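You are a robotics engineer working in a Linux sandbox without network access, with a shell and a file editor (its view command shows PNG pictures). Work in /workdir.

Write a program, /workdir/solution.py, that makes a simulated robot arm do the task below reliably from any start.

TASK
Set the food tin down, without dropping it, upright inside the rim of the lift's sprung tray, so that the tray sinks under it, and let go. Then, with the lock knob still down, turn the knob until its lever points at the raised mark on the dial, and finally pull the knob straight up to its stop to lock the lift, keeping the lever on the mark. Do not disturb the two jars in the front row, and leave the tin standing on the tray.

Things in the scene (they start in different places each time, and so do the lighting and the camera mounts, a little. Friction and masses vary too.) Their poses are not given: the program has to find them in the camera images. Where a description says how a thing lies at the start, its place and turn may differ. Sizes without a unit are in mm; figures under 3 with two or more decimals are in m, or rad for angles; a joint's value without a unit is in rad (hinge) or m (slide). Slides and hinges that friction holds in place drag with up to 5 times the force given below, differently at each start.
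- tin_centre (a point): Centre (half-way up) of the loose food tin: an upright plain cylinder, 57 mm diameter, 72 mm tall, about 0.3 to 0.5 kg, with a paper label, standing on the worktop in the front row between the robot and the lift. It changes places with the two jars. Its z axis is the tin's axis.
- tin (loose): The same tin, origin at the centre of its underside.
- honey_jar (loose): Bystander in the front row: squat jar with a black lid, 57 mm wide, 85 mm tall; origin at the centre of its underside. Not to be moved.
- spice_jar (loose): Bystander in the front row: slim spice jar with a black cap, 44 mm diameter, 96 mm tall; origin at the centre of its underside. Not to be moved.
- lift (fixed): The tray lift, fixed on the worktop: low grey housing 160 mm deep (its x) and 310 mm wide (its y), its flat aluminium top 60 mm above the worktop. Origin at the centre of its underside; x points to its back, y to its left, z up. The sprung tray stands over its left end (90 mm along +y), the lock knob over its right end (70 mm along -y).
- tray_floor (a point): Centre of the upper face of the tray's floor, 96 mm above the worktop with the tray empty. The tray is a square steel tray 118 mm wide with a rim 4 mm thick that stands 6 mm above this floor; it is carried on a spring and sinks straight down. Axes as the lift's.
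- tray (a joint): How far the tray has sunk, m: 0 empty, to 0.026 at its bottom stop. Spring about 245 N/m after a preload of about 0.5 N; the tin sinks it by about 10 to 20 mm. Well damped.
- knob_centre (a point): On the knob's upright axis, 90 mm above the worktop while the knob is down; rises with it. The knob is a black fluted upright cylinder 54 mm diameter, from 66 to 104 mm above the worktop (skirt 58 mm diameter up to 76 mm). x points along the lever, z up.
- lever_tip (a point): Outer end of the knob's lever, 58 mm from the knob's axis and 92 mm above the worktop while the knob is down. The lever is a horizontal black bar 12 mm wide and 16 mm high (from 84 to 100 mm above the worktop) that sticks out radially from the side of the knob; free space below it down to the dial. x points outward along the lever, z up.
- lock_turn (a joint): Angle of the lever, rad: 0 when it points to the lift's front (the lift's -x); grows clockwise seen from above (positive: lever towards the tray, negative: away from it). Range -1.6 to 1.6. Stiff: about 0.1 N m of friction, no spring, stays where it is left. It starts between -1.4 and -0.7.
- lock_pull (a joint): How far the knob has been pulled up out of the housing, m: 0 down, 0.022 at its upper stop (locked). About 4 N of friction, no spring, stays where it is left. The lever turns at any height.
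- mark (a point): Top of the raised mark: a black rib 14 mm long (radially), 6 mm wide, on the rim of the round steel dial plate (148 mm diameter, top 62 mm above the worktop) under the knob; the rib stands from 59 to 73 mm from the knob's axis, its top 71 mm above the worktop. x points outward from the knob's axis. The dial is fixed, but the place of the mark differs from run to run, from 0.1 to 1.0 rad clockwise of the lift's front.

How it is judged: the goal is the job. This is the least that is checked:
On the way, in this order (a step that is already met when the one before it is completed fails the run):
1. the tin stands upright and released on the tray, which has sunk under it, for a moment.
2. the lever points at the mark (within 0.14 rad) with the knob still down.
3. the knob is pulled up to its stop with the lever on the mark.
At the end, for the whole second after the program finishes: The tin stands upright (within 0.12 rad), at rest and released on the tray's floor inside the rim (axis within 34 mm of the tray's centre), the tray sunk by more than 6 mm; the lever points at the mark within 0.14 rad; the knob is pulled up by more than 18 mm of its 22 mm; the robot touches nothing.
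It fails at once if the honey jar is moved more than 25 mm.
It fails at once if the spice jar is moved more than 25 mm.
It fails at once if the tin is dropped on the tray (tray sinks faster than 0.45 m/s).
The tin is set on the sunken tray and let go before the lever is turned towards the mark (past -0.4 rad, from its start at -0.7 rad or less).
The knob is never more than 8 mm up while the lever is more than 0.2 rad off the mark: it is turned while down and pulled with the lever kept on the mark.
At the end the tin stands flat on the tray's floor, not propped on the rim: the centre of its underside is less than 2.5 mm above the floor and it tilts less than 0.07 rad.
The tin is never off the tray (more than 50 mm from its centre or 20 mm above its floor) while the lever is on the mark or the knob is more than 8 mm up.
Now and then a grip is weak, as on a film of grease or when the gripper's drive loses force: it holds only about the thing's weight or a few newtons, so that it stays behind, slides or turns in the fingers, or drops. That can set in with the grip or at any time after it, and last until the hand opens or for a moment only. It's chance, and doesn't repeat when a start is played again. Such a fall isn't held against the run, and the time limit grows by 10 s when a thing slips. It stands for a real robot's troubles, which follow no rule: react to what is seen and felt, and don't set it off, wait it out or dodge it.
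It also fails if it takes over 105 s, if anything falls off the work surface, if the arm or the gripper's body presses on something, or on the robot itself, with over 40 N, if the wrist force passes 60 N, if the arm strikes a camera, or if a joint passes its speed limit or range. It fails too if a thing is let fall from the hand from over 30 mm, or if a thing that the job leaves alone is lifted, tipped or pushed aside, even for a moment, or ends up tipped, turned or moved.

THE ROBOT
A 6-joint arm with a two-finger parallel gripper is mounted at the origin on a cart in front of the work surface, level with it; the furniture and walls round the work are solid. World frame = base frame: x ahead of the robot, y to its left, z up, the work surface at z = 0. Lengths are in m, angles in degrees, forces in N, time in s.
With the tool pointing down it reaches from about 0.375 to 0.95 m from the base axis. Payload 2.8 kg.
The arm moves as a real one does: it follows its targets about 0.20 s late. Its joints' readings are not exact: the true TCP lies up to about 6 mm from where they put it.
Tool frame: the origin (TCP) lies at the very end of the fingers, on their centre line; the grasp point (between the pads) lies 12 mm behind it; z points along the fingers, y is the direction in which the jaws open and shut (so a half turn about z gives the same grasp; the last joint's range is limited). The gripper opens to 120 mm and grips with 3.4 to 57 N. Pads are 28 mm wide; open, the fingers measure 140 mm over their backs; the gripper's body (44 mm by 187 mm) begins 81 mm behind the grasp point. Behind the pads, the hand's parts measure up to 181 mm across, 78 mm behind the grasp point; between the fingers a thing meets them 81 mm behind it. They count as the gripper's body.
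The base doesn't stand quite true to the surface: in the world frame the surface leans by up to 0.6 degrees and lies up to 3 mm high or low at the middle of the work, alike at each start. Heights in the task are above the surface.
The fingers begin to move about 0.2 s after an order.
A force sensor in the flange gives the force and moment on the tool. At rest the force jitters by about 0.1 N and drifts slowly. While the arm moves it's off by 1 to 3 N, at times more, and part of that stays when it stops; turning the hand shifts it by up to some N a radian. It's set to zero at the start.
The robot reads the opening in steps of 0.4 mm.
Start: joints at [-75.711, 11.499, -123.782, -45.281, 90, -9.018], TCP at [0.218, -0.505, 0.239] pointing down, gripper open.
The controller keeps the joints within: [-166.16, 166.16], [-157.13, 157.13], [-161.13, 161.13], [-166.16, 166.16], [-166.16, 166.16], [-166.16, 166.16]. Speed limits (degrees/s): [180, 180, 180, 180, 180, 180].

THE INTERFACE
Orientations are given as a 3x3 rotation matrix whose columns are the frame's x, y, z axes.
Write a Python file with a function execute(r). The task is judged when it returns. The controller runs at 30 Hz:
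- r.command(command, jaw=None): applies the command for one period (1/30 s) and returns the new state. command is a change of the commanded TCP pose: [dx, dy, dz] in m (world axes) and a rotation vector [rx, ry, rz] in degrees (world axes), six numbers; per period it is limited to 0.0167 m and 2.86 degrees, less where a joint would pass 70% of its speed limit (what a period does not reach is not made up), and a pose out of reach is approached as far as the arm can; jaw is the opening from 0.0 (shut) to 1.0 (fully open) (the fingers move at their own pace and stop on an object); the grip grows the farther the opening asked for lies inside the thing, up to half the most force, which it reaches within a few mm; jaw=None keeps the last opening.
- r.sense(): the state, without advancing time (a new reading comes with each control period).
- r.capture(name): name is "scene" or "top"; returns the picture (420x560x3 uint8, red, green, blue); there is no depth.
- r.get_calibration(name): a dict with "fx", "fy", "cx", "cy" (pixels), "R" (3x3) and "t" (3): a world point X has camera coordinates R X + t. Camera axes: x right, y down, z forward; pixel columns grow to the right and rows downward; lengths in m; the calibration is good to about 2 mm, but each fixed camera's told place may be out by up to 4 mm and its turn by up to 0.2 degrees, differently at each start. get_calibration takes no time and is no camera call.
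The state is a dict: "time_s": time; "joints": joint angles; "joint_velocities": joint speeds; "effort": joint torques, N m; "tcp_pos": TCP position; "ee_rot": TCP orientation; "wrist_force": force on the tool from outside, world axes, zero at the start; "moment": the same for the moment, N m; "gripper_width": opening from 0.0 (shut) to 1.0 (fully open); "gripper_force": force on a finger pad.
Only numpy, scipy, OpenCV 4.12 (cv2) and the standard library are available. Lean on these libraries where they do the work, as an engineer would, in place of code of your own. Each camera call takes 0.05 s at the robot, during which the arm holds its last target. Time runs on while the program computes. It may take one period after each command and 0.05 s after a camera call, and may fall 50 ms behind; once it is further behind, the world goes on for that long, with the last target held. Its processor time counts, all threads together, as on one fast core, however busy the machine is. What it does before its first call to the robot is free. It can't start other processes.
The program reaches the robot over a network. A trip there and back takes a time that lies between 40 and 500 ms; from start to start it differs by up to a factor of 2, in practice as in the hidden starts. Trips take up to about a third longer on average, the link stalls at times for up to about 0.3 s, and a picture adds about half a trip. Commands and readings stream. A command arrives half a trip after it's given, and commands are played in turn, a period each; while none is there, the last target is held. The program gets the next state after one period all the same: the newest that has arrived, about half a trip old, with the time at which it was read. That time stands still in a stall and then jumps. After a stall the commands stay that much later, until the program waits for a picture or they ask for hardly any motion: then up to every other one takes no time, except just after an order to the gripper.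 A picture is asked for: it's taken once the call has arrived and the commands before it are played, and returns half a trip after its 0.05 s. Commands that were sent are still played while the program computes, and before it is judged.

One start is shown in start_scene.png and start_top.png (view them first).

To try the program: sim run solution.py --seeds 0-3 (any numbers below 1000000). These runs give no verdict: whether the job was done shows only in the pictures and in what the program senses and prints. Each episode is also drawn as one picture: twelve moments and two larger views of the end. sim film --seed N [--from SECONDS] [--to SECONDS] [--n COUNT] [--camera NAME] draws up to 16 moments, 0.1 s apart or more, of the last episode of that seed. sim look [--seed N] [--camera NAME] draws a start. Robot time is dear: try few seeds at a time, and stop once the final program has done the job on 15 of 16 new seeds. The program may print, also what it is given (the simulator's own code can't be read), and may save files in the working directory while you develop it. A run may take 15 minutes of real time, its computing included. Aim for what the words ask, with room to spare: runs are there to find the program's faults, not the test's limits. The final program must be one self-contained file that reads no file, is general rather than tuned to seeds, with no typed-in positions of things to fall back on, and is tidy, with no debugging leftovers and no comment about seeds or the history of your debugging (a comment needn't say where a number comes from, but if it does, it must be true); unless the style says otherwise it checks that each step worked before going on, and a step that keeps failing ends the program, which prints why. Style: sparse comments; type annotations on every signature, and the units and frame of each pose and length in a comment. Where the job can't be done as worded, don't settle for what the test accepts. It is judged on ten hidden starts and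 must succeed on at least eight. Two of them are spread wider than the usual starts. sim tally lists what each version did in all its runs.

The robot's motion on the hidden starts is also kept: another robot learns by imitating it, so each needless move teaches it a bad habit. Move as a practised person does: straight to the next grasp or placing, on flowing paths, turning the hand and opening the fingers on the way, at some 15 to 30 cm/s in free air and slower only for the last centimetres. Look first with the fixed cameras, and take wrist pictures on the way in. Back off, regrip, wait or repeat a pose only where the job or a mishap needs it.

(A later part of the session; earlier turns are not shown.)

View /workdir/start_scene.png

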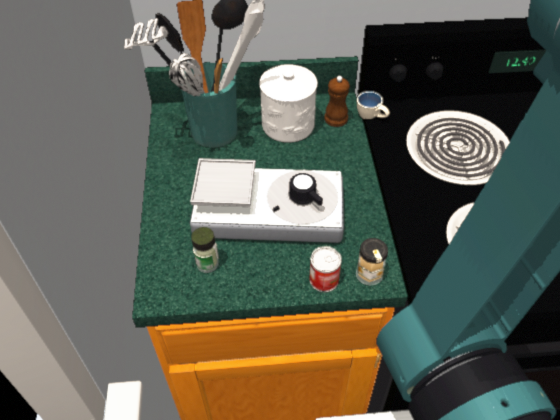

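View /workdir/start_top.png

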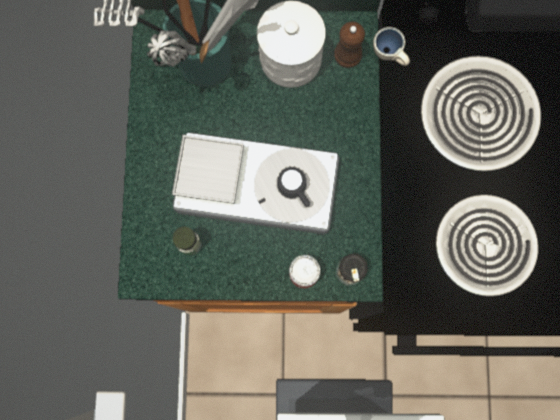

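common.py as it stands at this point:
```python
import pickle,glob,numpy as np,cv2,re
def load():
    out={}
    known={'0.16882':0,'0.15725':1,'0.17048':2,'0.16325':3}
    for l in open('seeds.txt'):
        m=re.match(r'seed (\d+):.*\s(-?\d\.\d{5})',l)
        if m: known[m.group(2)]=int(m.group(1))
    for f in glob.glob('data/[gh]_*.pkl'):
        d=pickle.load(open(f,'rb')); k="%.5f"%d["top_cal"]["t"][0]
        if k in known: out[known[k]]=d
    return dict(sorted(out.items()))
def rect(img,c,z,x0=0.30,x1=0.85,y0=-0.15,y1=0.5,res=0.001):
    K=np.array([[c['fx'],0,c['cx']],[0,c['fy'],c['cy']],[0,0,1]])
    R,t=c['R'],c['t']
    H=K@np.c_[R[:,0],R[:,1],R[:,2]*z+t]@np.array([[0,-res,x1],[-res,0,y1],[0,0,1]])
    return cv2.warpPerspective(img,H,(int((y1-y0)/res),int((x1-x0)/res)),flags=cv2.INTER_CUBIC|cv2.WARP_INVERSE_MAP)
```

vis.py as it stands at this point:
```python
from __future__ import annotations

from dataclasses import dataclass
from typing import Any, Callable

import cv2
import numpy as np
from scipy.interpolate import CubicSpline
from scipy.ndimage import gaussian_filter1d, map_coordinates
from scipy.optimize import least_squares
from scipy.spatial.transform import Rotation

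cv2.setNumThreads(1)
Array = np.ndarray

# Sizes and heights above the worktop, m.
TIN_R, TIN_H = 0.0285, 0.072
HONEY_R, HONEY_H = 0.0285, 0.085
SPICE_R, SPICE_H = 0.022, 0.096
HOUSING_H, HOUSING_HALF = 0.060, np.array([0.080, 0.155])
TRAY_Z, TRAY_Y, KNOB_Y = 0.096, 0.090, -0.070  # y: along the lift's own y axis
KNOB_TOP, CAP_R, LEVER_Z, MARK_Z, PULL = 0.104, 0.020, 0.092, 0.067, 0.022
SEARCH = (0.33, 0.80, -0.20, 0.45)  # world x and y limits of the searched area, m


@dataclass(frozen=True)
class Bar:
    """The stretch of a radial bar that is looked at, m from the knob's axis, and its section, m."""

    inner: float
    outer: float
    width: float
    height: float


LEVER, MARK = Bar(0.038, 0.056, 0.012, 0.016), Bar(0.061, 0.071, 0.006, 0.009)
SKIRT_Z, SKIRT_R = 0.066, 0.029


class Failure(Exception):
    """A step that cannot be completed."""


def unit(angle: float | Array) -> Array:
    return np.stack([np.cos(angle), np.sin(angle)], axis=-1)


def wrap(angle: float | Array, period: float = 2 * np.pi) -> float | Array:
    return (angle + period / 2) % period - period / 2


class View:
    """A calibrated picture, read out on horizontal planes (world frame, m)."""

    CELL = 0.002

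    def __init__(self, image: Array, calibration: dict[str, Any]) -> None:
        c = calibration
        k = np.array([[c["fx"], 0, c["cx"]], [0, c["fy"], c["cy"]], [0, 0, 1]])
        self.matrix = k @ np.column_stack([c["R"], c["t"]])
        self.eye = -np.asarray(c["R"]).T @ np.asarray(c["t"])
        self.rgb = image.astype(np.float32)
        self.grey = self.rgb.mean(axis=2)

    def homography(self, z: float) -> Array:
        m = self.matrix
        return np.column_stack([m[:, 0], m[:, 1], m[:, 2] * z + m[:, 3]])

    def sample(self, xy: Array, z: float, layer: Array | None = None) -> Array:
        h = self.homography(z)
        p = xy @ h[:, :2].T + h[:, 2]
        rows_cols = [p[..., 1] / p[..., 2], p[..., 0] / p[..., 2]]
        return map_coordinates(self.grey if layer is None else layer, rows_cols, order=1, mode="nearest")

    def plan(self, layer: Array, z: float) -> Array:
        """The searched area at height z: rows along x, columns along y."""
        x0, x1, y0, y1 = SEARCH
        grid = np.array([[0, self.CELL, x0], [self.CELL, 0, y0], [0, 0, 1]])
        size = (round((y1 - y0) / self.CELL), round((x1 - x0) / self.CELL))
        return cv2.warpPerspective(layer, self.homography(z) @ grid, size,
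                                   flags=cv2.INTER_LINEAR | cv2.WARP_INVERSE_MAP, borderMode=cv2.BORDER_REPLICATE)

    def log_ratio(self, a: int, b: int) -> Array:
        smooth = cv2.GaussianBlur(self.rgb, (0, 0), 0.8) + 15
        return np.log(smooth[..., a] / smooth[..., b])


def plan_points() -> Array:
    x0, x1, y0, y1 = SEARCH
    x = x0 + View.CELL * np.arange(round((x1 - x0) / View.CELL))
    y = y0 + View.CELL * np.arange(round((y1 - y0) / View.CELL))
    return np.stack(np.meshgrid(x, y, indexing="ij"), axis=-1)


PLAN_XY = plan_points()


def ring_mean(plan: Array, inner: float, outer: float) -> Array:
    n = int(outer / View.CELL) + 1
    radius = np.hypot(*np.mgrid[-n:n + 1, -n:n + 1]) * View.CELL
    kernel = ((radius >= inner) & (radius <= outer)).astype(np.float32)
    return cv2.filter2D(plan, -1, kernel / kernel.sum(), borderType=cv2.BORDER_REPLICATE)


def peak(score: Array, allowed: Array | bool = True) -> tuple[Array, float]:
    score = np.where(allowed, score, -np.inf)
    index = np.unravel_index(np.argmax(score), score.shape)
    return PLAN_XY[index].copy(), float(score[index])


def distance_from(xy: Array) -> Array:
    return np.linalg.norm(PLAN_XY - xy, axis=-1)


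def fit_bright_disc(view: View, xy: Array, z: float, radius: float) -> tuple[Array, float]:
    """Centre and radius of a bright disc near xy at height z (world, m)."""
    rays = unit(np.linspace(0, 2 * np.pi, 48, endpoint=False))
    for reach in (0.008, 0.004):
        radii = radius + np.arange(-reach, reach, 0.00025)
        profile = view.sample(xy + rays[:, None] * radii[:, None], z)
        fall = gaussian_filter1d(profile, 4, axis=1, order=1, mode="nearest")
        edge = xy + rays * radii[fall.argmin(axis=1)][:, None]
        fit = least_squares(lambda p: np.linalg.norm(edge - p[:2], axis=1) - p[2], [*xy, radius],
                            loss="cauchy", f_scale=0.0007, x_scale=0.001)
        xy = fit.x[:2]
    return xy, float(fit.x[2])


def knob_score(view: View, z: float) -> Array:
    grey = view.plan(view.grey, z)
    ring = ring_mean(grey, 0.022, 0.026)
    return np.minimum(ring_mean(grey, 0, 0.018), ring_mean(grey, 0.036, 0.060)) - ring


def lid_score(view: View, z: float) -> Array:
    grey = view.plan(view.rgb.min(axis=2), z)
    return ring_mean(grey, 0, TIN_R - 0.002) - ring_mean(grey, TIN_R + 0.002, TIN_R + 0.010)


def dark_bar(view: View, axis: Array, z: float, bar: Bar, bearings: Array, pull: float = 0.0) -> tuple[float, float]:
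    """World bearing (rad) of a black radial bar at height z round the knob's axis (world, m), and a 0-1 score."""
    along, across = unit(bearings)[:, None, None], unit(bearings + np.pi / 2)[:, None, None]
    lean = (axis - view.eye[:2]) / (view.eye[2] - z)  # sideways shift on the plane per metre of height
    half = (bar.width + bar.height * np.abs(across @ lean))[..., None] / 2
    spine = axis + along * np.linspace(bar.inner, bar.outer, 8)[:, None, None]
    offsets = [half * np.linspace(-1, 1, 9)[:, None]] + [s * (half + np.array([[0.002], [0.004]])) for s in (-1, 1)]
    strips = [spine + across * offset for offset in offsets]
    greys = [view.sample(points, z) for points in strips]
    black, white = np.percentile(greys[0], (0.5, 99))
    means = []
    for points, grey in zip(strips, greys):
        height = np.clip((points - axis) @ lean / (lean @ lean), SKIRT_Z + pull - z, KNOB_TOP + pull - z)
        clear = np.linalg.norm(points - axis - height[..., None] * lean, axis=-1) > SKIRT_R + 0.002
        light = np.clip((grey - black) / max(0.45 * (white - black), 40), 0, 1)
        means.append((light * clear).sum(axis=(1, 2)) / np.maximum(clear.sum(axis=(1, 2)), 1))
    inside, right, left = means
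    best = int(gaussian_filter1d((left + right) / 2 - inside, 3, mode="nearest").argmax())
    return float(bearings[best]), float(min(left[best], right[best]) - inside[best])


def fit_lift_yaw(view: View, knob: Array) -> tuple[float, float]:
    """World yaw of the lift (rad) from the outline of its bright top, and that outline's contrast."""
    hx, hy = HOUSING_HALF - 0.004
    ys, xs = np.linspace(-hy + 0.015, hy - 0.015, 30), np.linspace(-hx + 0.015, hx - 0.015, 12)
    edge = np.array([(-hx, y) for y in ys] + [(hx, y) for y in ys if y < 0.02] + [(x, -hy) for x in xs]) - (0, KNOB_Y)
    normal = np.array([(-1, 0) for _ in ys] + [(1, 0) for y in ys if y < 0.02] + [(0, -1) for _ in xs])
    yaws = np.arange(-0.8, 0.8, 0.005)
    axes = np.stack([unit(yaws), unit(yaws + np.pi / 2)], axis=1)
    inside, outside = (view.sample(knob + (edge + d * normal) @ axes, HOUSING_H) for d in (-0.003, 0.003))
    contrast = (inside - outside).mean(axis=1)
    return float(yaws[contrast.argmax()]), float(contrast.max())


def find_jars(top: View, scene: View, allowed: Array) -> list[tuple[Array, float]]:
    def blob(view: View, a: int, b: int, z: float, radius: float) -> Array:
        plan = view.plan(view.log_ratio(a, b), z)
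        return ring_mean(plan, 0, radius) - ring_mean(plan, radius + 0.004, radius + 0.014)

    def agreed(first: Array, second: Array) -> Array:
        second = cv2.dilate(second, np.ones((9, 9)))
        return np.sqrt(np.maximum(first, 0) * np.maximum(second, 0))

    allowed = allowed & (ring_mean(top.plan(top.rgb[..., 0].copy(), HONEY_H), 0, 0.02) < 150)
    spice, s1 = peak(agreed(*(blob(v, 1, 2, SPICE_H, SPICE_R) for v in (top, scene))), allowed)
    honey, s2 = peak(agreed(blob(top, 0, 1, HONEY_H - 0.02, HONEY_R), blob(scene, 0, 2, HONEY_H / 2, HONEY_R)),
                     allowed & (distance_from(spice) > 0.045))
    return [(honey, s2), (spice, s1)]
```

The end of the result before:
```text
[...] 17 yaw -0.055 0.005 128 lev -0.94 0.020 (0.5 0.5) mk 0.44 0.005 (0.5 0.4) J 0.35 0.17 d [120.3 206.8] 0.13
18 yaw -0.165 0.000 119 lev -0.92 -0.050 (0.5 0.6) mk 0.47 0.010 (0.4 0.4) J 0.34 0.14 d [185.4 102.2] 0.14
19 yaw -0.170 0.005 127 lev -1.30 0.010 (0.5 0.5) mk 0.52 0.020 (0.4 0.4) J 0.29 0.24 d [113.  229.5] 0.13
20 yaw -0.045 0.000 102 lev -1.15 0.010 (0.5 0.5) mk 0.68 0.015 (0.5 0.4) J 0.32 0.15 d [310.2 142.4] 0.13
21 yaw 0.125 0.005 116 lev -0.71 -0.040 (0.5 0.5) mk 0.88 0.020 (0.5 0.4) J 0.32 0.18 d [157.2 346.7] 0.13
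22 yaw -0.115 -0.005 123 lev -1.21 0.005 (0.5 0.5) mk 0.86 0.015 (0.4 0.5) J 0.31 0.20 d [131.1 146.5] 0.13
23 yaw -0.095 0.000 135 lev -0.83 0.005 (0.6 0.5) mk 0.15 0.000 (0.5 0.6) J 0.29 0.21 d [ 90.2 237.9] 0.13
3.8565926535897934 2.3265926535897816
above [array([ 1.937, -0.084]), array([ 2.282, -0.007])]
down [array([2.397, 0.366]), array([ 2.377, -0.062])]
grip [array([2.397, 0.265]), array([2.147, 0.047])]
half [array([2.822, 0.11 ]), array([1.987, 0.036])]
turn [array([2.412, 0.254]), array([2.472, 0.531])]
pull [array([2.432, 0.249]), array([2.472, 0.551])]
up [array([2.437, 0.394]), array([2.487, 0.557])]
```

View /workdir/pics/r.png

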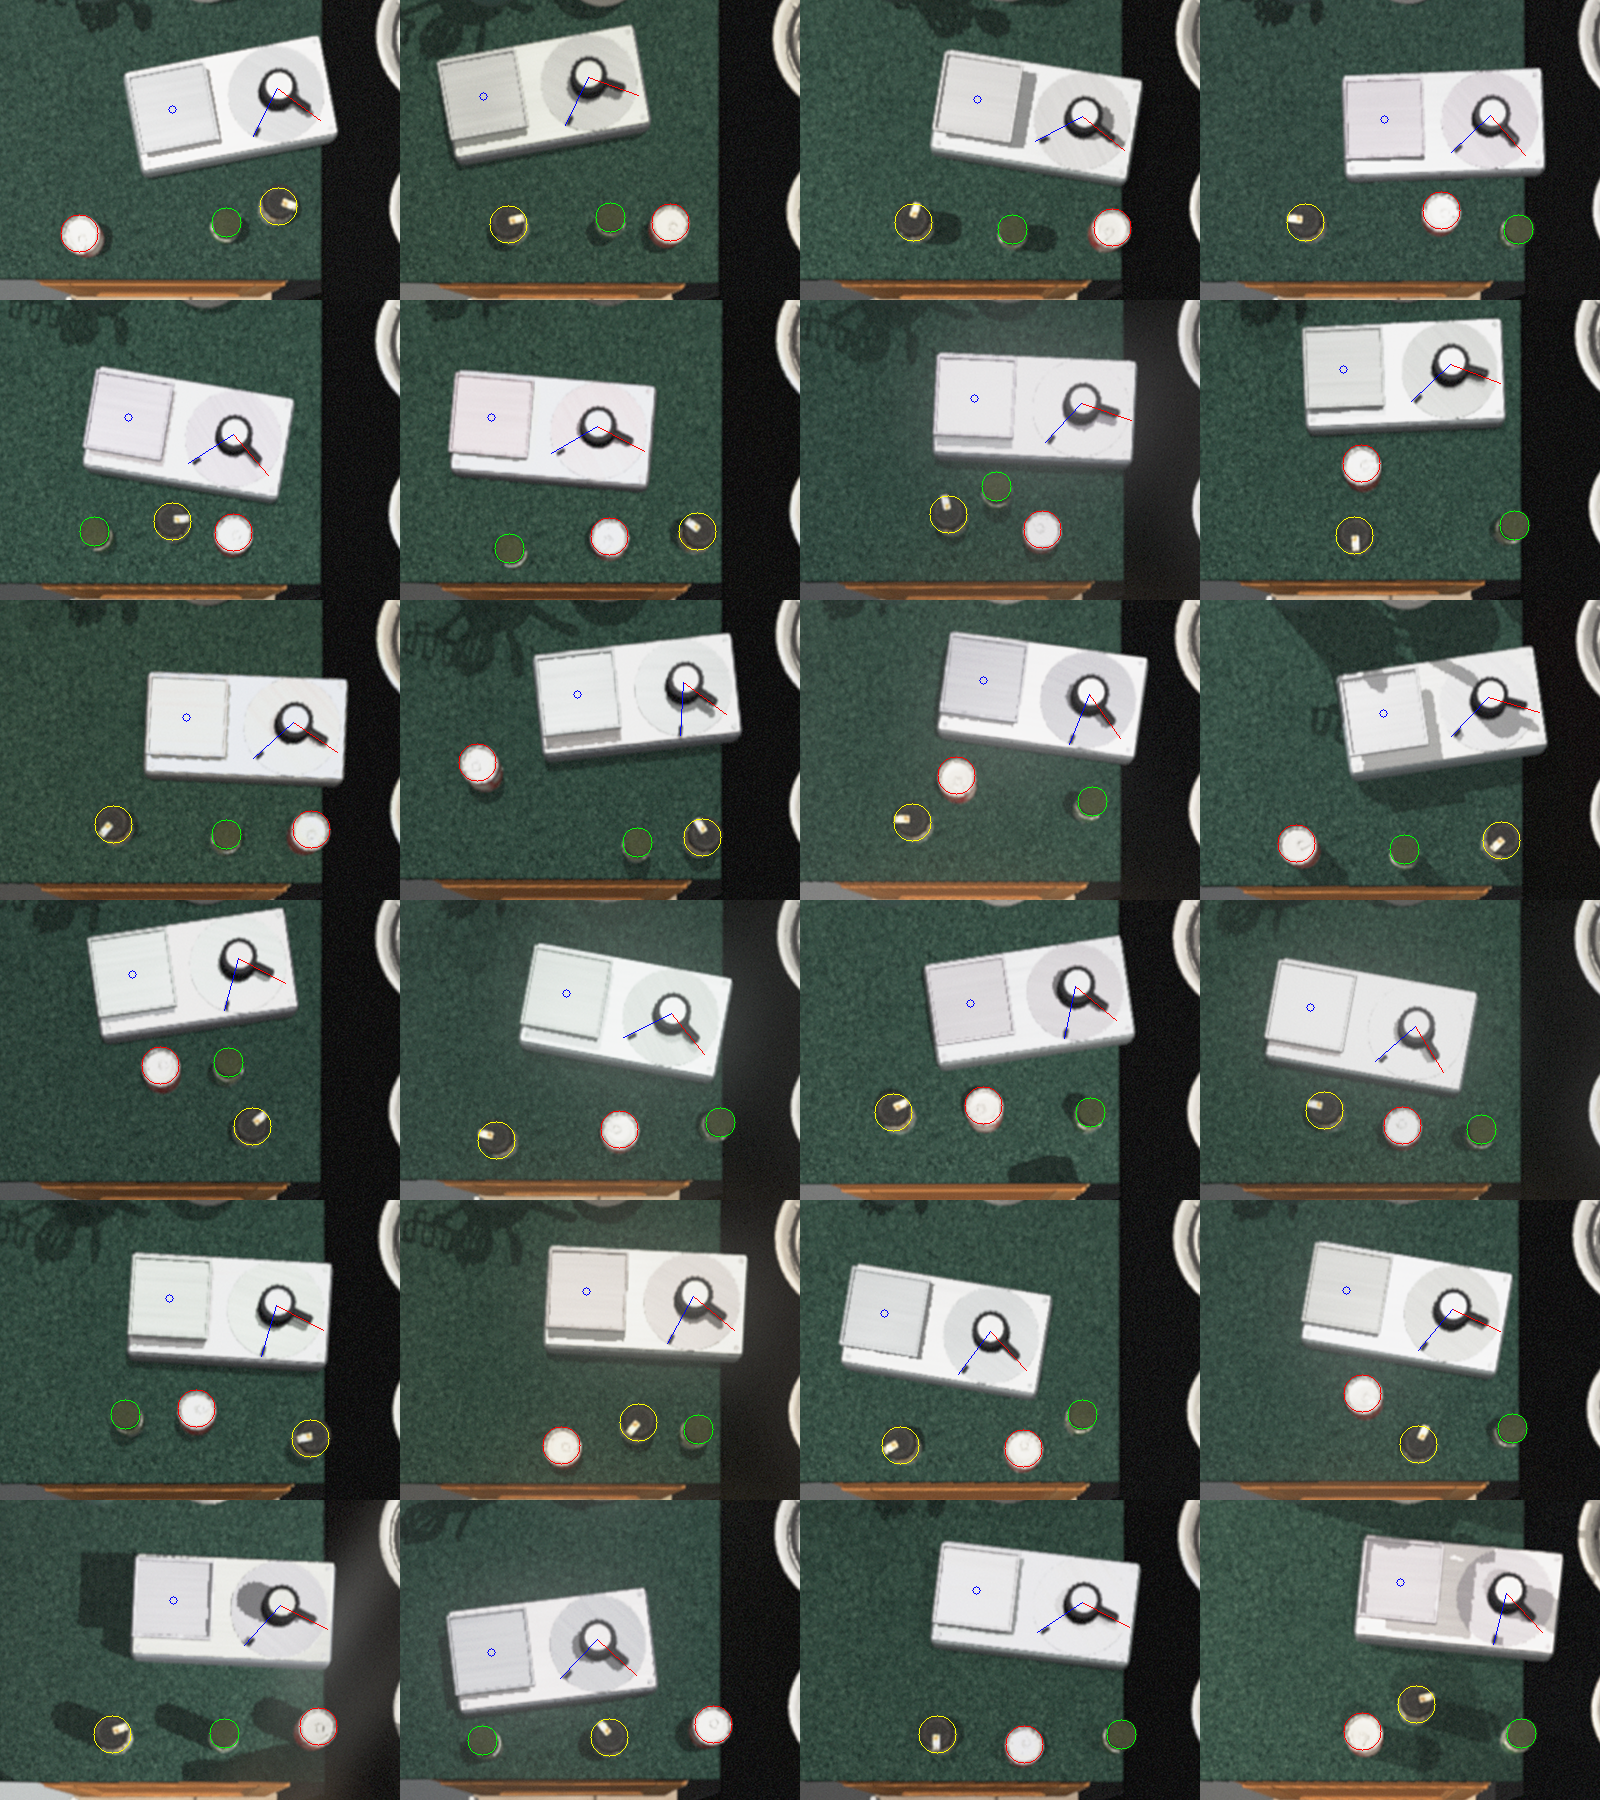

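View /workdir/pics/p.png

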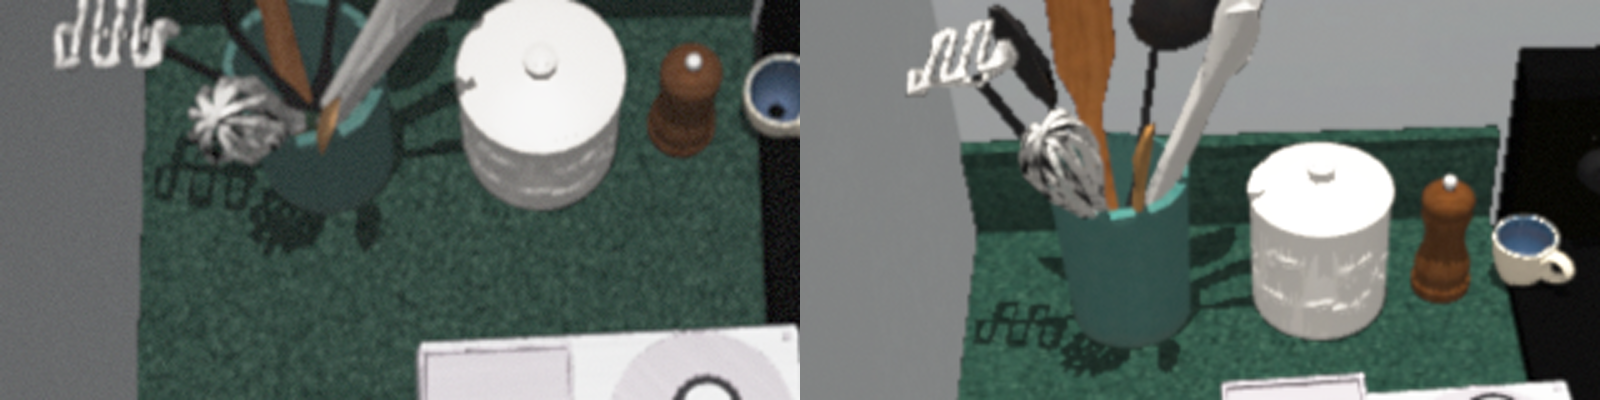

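```bash
cd /workdir; cat > t3.py <<'E'
from common import *
from vis import *
D=load();d=D[3]
log,pics,cal,kt,kc,lev,mk=pickle.load(open('data/exp1.pkl','rb'))
def tile(img,c,k,z,angs):
    v=View(img,c);G=np.stack(np.meshgrid(np.arange(.04,-.093,-.00025),np.arange(.08,-.053,-.00025),indexing='ij'),-1)
    im=cv2.cvtColor((255*(v.sample(k+G,z)/255)**.7).astype(np.uint8),8)
    P=lambda p:(int((.08-p[1])/.00025),int((.04-p[0])/.00025))
    for a in angs: cv2.line(im,P((0,0)),P(.075*unit(a)),(0,0,255))
    cv2.circle(im,P((0,0)),232,(0,255,0));cv2.circle(im,P((0,0)),108,(0,255,0))
    return im
rows=[]
for n,k in(('top',kt),('scene',kc)):
    rows.append(np.hstack([tile(d[n][0],cal[n],k,.092,[lev]),tile(d[n][0],cal[n],k,.067,[mk]),tile(pics[-1][2][n],cal[n],k,.114,[mk])]))
cv2.imwrite('pics/r.png',np.vstack(rows))
def tri(a,b):
    A=[]
    for n,(u,v) in (('top',a),('scene',b)):
        M=View(d[n][0],cal[n]).matrix;u=80+u/2.5;v=v/2.5;A+=[u*M[2]-M[0],v*M[2]-M[1]]
    X=np.linalg.svd(np.array(A))[2][-1];return np.round(X[:3]/X[3],3)
print(tri((225,120),(255,135)),tri((110,40),(160,60)),tri((540,62),(522,172)),tri((322,150),(350,128)))
v=View(d['top'][0],cal['top']);p=np.linalg.solve(v.homography(0),[80+140/2.5,100,1]);print('wall',p/p[2])
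E
python3 t3.py
```

View /workdir/pics/r.png

```text
[0.775 0.36  0.263] [0.813 0.43  0.307] [0.87  0.139 0.148] [0.739 0.287 0.294]
wall [0.77439794 0.47353738 1.        ]
```

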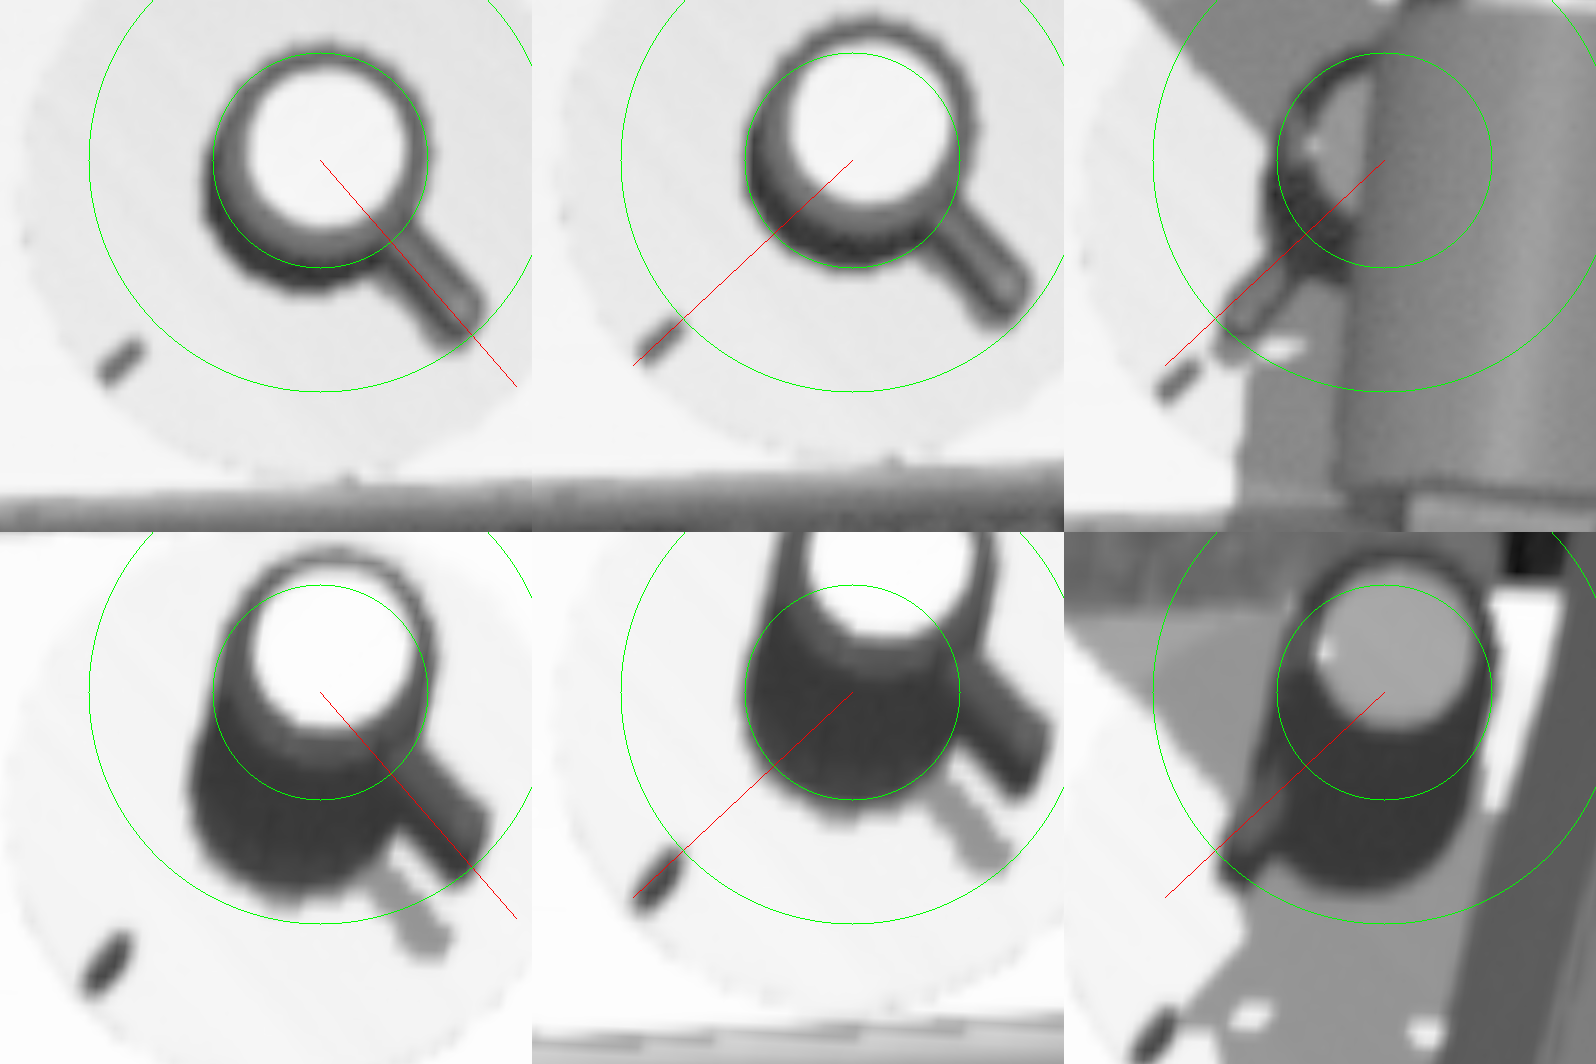

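```bash
cd /workdir; python3 - <<'E'
s=open('vis.py').read()
a=s.index('def dark_bar'); b=s.index('def fit_lift_yaw')
s=s[:a]+'''def dark_bar(view: View, axis: Array, z: float, bar: Bar, bearings: Array, pull: float = 0.0) -> tuple[float, float]:
    """World bearing (rad) of a black radial bar at height z round the knob's axis (world, m), and its contrast."""
    lean = (axis - view.eye[:2]) / (view.eye[2] - z)  # shift on the plane per metre of height
    along, across = unit(bearings)[:, None], unit(bearings + np.pi / 2)[:, None]
    half = (bar.width + bar.height * np.abs(across @ lean))[..., None] / 2
    spine = axis + along * np.linspace(bar.inner, bar.outer, 10)[:, None]

    def light(offset: Array | float) -> Array:
        return np.log(view.sample(spine + across * offset, z) + 60)

    def clear(offset: Array) -> Array:
        points = spine + across * offset - axis
        height = np.clip(points @ lean / (lean @ lean), SKIRT_Z + pull - z, KNOB_TOP + pull - z)
        return np.linalg.norm(points - height[..., None] * lean, axis=-1) > SKIRT_R + 0.002

    def step(side: int, inner: float, outer: float) -> Array:
        weight = clear(side * (half + outer))
        rise = light(side * (half + outer)) - light(side * (half - inner))
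        return (rise * weight).sum(axis=1) / np.maximum(weight.sum(axis=1), 3)

    contrast = gaussian_filter1d(np.minimum(step(-1, 0.003, 0.003), step(1, 0.003, 0.003)), 3, mode="nearest")
    near = np.abs(bearings - bearings[contrast.argmax()]) < 0.08
    edges = [bearings[near][gaussian_filter1d(step(side, 0.001, 0.001), 3)[near].argmax()] for side in (-1, 1)]
    return float(np.mean(edges)), float(contrast.max())


'''+s[b:]
open('vis.py','w').write(s)
E
python3 tv.py | cut -c1-90
python3 -c "
from common import *
from vis import *
log,pics,cal,kt,kc,lev,mk=pickle.load(open('data/exp1.pkl','rb'))
print(lev,mk)
d=load()[3]
for n,k in (('top',kt),('scene',kc)):print(dark_bar(View(d[n][0],cal[n]),k,LEVER_Z,LEVER,lev+np.arange(-.5,.5,.005)),dark_bar(View(d[n][0],cal[n]),k,MARK_Z,MARK,mk+np.arange(-.5,.5,.005)))
for tag,s,im in pics:
  pull=0.022*(tag in('pull','up'))
  print(tag,np.arctan2(s['ee_rot'][1,0],s['ee_rot'][0,0])+np.pi,[np.round(dark_bar(View(im[n],cal[n]),k,LEVER_Z+pull,LEVER,mk+np.arange(-.5,.5,.005),pull),3) for n,k in (('top',kt),('scene',kc))])
"
```

```text
0 yaw 0.195 0.000 131 lev -0.77 0.005 (0.6 0.3) mk 0.64 -0.002 (0.7 0.6) J 0.28 0.13 d [30
1 yaw 0.180 0.010 117 lev -1.06 -0.002 (0.4 0.3) mk 0.63 0.005 (0.6 0.6) J 0.37 0.16 d [24
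2 yaw -0.160 0.000 126 lev -1.05 -0.003 (0.6 0.3) mk 0.94 0.002 (0.7 0.7) J 0.31 0.17 d [2
3 yaw 0.040 0.005 130 lev -0.68 0.042 (0.6 0.3) mk 0.86 0.015 (0.6 0.6) J 0.36 0.23 d [205
4 yaw -0.165 0.005 119 lev -0.92 0.015 (0.6 0.3) mk 0.84 0.022 (0.6 0.5) J 0.34 0.16 d [ 9
5 yaw -0.085 0.010 127 lev -1.20 0.023 (0.6 0.3) mk 0.95 0.010 (0.5 0.6) J 0.42 0.18 d [13
6 yaw -0.045 0.010 115 lev -1.31 0.005 (0.3 0.3) mk 0.69 0.002 (0.6 0.5) J 0.32 0.13 d [14
7 yaw 0.045 -0.005 130 lev -1.17 0.112 (0.4 0.2) mk 0.86 0.000 (0.6 0.5) J 0.32 0.23 d [10
8 yaw -0.040 0.010 135 lev -1.03 0.033 (0.6 0.3) mk 0.80 0.002 (0.6 0.5) J 0.40 0.15 d [29
9 yaw 0.110 0.005 141 lev -0.86 0.002 (0.3 0.3) mk 0.17 -0.002 (0.6 0.7) J 0.31 0.18 d [35
10 yaw -0.140 0.010 129 lev -0.80 0.002 (0.5 0.3) mk 0.24 0.005 (0.6 0.5) J 0.32 0.14 d [ 
11 yaw 0.150 0.005 129 lev -1.16 0.022 (0.4 0.3) mk 0.92 -0.005 (0.5 0.6) J 0.35 0.17 d [3
12 yaw 0.150 0.005 127 lev -0.98 0.015 (0.4 0.3) mk 0.40 -0.002 (0.6 0.6) J 0.37 0.13 d [1
13 yaw -0.185 -0.010 122 lev -0.86 0.112 (0.4 0.3) mk 0.92 -0.017 (0.5 0.6) J 0.32 0.21 d 
14 yaw 0.155 0.000 116 lev -0.77 0.005 (0.6 0.3) mk 0.37 -0.002 (0.7 0.5) J 0.33 0.14 d [1
15 yaw -0.180 0.000 111 lev -0.76 0.007 (0.4 0.4) mk 0.68 0.005 (0.5 0.6) J 0.34 0.17 d [1
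16 yaw -0.060 0.000 131 lev -1.20 0.002 (0.3 0.3) mk 0.23 -0.005 (0.6 0.8) J 0.33 0.18 d [
17 yaw -0.055 0.005 128 lev -1.00 0.035 (0.3 0.3) mk 0.44 0.000 (0.5 0.7) J 0.35 0.17 d [1
18 yaw -0.165 0.000 119 lev -0.96 -0.007 (0.6 0.3) mk 0.47 0.005 (0.6 0.5) J 0.34 0.14 d [
19 yaw -0.170 0.005 127 lev -1.33 0.023 (0.5 0.3) mk 0.52 0.010 (0.6 0.6) J 0.29 0.24 d [1
20 yaw -0.045 0.000 102 lev -1.17 0.025 (0.4 0.4) mk 0.66 -0.007 (0.4 0.6) J 0.32 0.15 d [
21 yaw 0.125 0.005 116 lev -0.75 0.005 (0.3 0.4) mk 0.87 0.000 (0.5 0.6) J 0.32 0.18 d [15
22 yaw -0.115 -0.005 123 lev -1.22 0.038 (0.6 0.2) mk 0.86 0.000 (0.6 0.4) J 0.31 0.20 d [
23 yaw -0.095 0.000 135 lev -0.85 0.038 (0.5 0.2) mk 0.16 0.002 (0.5 0.5) J 0.29 0.21 d [ 
3.8565926535897934 2.3265926535897816
(3.856592653589794, 0.628610624765199) (2.326592653589782, 0.575557746362682)
(3.899092653589794, 0.2673876860789257) (2.341592653589782, 0.6072225346982403)
above 3.856616732443987 [array([1.922, 0.096]), array([2.669e+00, 1.000e-03])]
down 3.857353664387547 [array([2.367, 0.286]), array([2.267, 0.107])]
grip 3.8590083577578866 [array([2.349, 0.262]), array([2.429e+00, 1.000e-03])]
half 3.0938254550281896 [array([2.779, 0.085]), array([2.137, 0.062])]
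turn 2.3283136243594615 [array([2.379, 0.405]), array([2.377, 0.311])]
pull 2.3237480494606926 [array([2.402, 0.29 ]), array([2.409, 0.279])]
up 2.3270518010282957 [array([2.409, 0.428]), array([2.412, 0.288])]
```

```bash
cd /workdir; cat > t4.py <<'E'
from common import *
from vis import *
D=load()
cols=[]
for s in (3,7,13,22,17):
    d=D[s];T,S=(View(d[n][0],d[n+'_cal']) for n in ('top','scene'))
    k,ks=peak(knob_score(T,KNOB_TOP));kt,rt=fit_bright_disc(T,k,KNOB_TOP,CAP_R)
    kc,rc=fit_bright_disc(S,peak(knob_score(S,KNOB_TOP),distance_from(k)<0.025)[0],KNOB_TOP,CAP_R)
    col=[]
    for v,k in((T,kt),(S,kc)):
        a=dark_bar(v,k,LEVER_Z,LEVER,np.pi+np.arange(0.3,1.8,.005))[0]
        r=.0003
        G=np.stack(np.meshgrid(np.arange(.03,-.066,-r),np.arange(.026,-.07,-r),indexing='ij'),-1)
        im=cv2.cvtColor((v.sample(k+G,LEVER_Z)).astype(np.uint8),8)
        P=lambda p:(int((.026-p[1])/r),int((.03-p[0])/r))
        lean=(k-v.eye[:2])/(v.eye[2]-LEVER_Z)
        pts=[P(rr*unit(a)+w*unit(a+np.pi/2)+h*lean) for rr in(.027,.058) for w in(-.006,.006) for h in(-.008,.008)]
        cv2.polylines(im,[cv2.convexHull(np.array(pts))],True,(0,0,255));col.append(im)
    cols.append(np.vstack(col))
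cv2.imwrite('pics/r.png',np.hstack(cols))
E
python3 t4.py
```

View /workdir/pics/r.png

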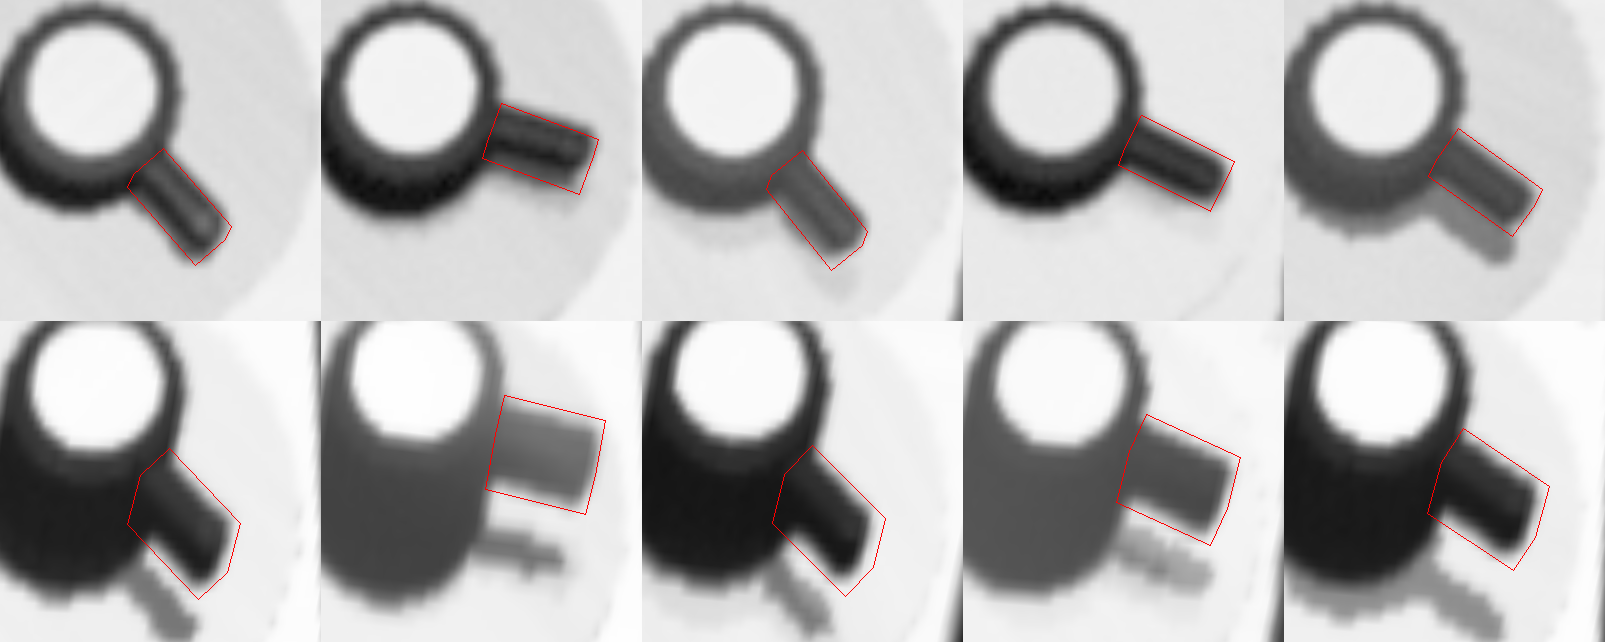

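```bash
cd /workdir; cat > t5.py <<'E'
from common import *
from vis import *
np.set_printoptions(linewidth=220,suppress=True,precision=3)
D=load();V=[]
for s,d in D.items():
    T,S=(View(d[n][0],d[n+'_cal']) for n in ('top','scene'))
    k,ks=peak(knob_score(T,KNOB_TOP));kt,rt=fit_bright_disc(T,k,KNOB_TOP,CAP_R)
    kc,rc=fit_bright_disc(S,peak(knob_score(S,KNOB_TOP),distance_from(k)<0.025)[0],KNOB_TOP,CAP_R)
    V.append((T,kt,S,kc,fit_lift_yaw(T,kt)[0]))
def db(view,axis,z,bar,bearings,f,win,rnd,pull=0):
    lean = (axis - view.eye[:2]) / (view.eye[2] - z)
    along, across = unit(bearings)[:, None], unit(bearings + np.pi / 2)[:, None]
    half = (bar.width + rnd*bar.height * np.abs(across @ lean))[..., None] / 2
    spine = axis + along * np.linspace(bar.inner, bar.outer, 10)[:, None]
    light=lambda o:f(view.sample(spine + across * o, z))
    def clear(offset):
        points = spine + across * offset - axis
        height = np.clip(points @ lean / (lean @ lean), SKIRT_Z + pull - z, KNOB_TOP + pull - z)
        return np.linalg.norm(points - height[..., None] * lean, axis=-1) > SKIRT_R + 0.002
    def step(side, inner, outer):
        weight = clear(side * (half + outer))
        rise = light(side * (half + outer)) - light(side * (half - inner))
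        return (rise * weight).sum(axis=1) / np.maximum(weight.sum(axis=1), 3)
    contrast = gaussian_filter1d(np.minimum(step(-1, 0.003, 0.003), step(1, 0.003, 0.003)), 3, mode="nearest")
    near = np.abs(bearings - bearings[contrast.argmax()]) < win
    edges = [bearings[near][gaussian_filter1d(step(side, 0.001, 0.001), 3)[near].argmax()] for side in (-1, 1)]
    return np.mean(edges),contrast.max()
for nm,f in (('log',lambda g:np.log(g+60)),('lin',lambda g:g/200)):
 for win in (.08,.13):
  for rnd in (.6,):
   for bar in (Bar(.038,.053,.012,.016),):
    A=np.array([[db(v,k,LEVER_Z,bar,np.pi+y+np.arange(.3,1.8,.005),f,win,rnd)[0]-np.pi-y for v,k in((T,kt),(S,kc))] for T,kt,S,kc,y in V])
    e=A[:,1]-A[:,0];print(nm,win,rnd,'mean %.3f sd %.3f'%(e.mean(),e.std()),A[3],A[7],A[13],'\n',e)
E
python3 t5.py
```

```text
log 0.08 0.6 mean 0.025 sd 0.025 [0.675 0.72 ] [1.24 1.28] [0.855 0.978] 
 [ 0.005  0.01   0.     0.045  0.018  0.03   0.012  0.04   0.032  0.012  0.003  0.032  0.027  0.123  0.005  0.01   0.012  0.045 -0.002  0.027  0.032  0.01   0.035  0.04 ]
log 0.13 0.6 mean 0.025 sd 0.025 [0.675 0.72 ] [1.24 1.28] [0.855 0.978] 
 [ 0.005  0.01   0.     0.045  0.018  0.03   0.012  0.04   0.032  0.012  0.003  0.032  0.027  0.123  0.005  0.01   0.012  0.045 -0.002  0.027  0.032  0.01   0.035  0.04 ]
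lin 0.08 0.6 mean 0.030 sd 0.034 [0.673 0.713] [1.17 1.28] [0.853 0.973] 
 [ 0.053 -0.002  0.003  0.04   0.013  0.042  0.005  0.11   0.06   0.003 -0.003  0.027  0.02   0.12   0.002  0.003  0.005  0.037 -0.003  0.08   0.027  0.003  0.04   0.037]
lin 0.13 0.6 mean 0.030 sd 0.034 [0.673 0.713] [1.17 1.28] [0.853 0.973] 
 [ 0.053 -0.002  0.003  0.04   0.013  0.042  0.005  0.11   0.06   0.003 -0.003  0.027  0.02   0.12   0.002  0.003  0.005  0.037 -0.003  0.08   0.027  0.003  0.04   0.037]
```

```bash
cd /workdir; cat > t6.py <<'E'
exec(open('t5.py').read().split('def db')[0])
def db(view,axis,z,bar,bearings,f,cut,pull=0):
    lean = (axis - view.eye[:2]) / (view.eye[2] - z)
    along = unit(bearings)
    sides = np.stack([along*((bar.outer-bar.inner)/2-cut), unit(bearings+np.pi/2)*(bar.width/2-cut), np.broadcast_to(lean*(bar.height/2-cut),along.shape)],1)
    length=np.linalg.norm(sides,axis=-1)
    sides=np.concatenate([sides,-sides],1);length=np.tile(length,2)
    normals=sides[...,::-1]*(1,-1)/length[...,None]
    mids=np.sign(np.round(np.einsum('bik,bjk->bij',normals,sides[:,:3]),9))@sides[:,:3]
    pts=along[:,None,None]*(bar.outer+bar.inner)/2+mids[:,:,None]+sides[:,:,None]*np.linspace(-.9,.9,10)[:,None]
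    normals=normals[:,:,None]
    out=pts+normals*(cut+.001)
    height = np.clip(out @ lean / (lean @ lean), SKIRT_Z + pull - z, KNOB_TOP + pull - z)
    w=np.clip((np.linalg.norm(out - height[..., None] * lean, axis=-1) - SKIRT_R)/.003,0,1)*length[...,None]
    L=np.array([(f(view.sample(axis+pts+normals*(cut+d),z))*w).sum((1,2))/w.sum((1,2)) for d in np.arange(-.003,.0021,.0005)])
    sc=gaussian_filter1d((L[4:]-L[:-4]).max(0),3)
    return bearings[sc.argmax()],sc.max()
import time
for nm,f in (('log',lambda g:np.log(g+60)),('lin',lambda g:g/200)):
  for cut in (.001,.0025):
   for bar,z,rg in ((Bar(.02,.058,.012,.016),LEVER_Z,np.arange(.3,1.8,.005)),(Bar(.059,.073,.006,.009),.0665,np.arange(-1.3,.2,.005))):
    t=time.time()
    B=np.array([[np.array(db(v,k,z,bar,np.pi+y+rg,f,cut))-(np.pi+y,0) for v,k in((T,kt),(S,kc))] for T,kt,S,kc,y in V]);A=B[...,0]
    e=A[:,1]-A[:,0];print(nm,cut,z,'mean %.3f sd %.3f'%(e.mean(),e.std()),A[3],A[7],A[13],B[...,1].min(0),(time.time()-t)/48,'\n',e)
E
python3 t6.py
```

```text
log 0.001 0.092 mean 0.016 sd 0.018 [0.69  0.705] [1.235 1.28 ] [0.905 0.965] [0.216 0.193] 0.010197475552558899 
 [ 0.     0.     0.     0.015  0.01   0.02   0.005  0.045  0.03   0.01   0.     0.03   0.025  0.06   0.    -0.01   0.01   0.035 -0.015  0.025  0.035  0.     0.035  0.03 ]
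log 0.001 0.0665 mean -0.000 sd 0.006 [-0.855 -0.845] [-0.86  -0.865] [-0.92  -0.935] [0.22  0.232] 0.010085935393969217 
 [ 0.     0.01  -0.005  0.01   0.015  0.     0.    -0.005  0.    -0.005  0.005 -0.005  0.    -0.015  0.     0.    -0.005  0.     0.005  0.005 -0.01  -0.005  0.     0.   ]
log 0.0025 0.092 mean 0.022 sd 0.018 [0.69  0.715] [1.235 1.285] [0.905 0.97 ] [0.222 0.207] 0.010253568490346273 
 [ 0.01   0.01   0.005  0.025  0.015  0.03   0.01   0.05   0.035  0.015  0.005  0.035  0.025  0.065  0.005 -0.005  0.01   0.04  -0.01   0.03   0.035  0.005  0.045  0.04 ]
log 0.0025 0.0665 mean -0.000 sd 0.007 [-0.855 -0.845] [-0.86  -0.865] [-0.92 -0.94] [0.237 0.263] 0.01078010102113088 
 [ 0.     0.005 -0.005  0.01   0.015  0.005  0.    -0.005  0.    -0.005  0.005 -0.005  0.    -0.02  -0.005  0.    -0.005  0.     0.005  0.005 -0.01   0.     0.     0.005]
lin 0.001 0.092 mean 0.017 sd 0.018 [0.675 0.71 ] [1.24  1.275] [0.91  0.965] [0.205 0.181] 0.010488783319791159 
 [ 0.015  0.     0.     0.035  0.01   0.02   0.005  0.035  0.045  0.01  -0.005  0.03   0.02   0.055  0.    -0.015  0.01   0.035 -0.005  0.02   0.03  -0.005  0.04   0.03 ]
lin 0.001 0.0665 mean -0.000 sd 0.006 [-0.855 -0.845] [-0.86  -0.865] [-0.92  -0.935] [0.228 0.254] 0.010524739821751913 
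 [ 0.     0.    -0.005  0.01   0.015  0.005  0.    -0.005  0.    -0.005  0.005  0.     0.    -0.015  0.     0.    -0.005 -0.005  0.005  0.005 -0.01   0.     0.     0.   ]
lin 0.0025 0.092 mean 0.021 sd 0.019 [0.675 0.715] [1.24 1.28] [0.905 0.965] [0.21  0.175] 0.010254546999931335 
 [ 0.015  0.     0.01   0.04   0.015  0.025  0.01   0.04   0.05   0.005 -0.005  0.03   0.025  0.06   0.005 -0.005  0.01   0.04   0.     0.025  0.035 -0.005  0.045  0.04 ]
lin 0.0025 0.0665 mean -0.001 sd 0.006 [-0.855 -0.845] [-0.86  -0.865] [-0.92  -0.935] [0.242 0.278] 0.01043802003065745 
 [-0.005  0.     0.     0.01   0.015  0.005  0.    -0.005  0.    -0.005  0.005 -0.005  0.    -0.015 -0.005  0.    -0.005 -0.005  0.005  0.005 -0.01   0.     0.     0.   ]
```

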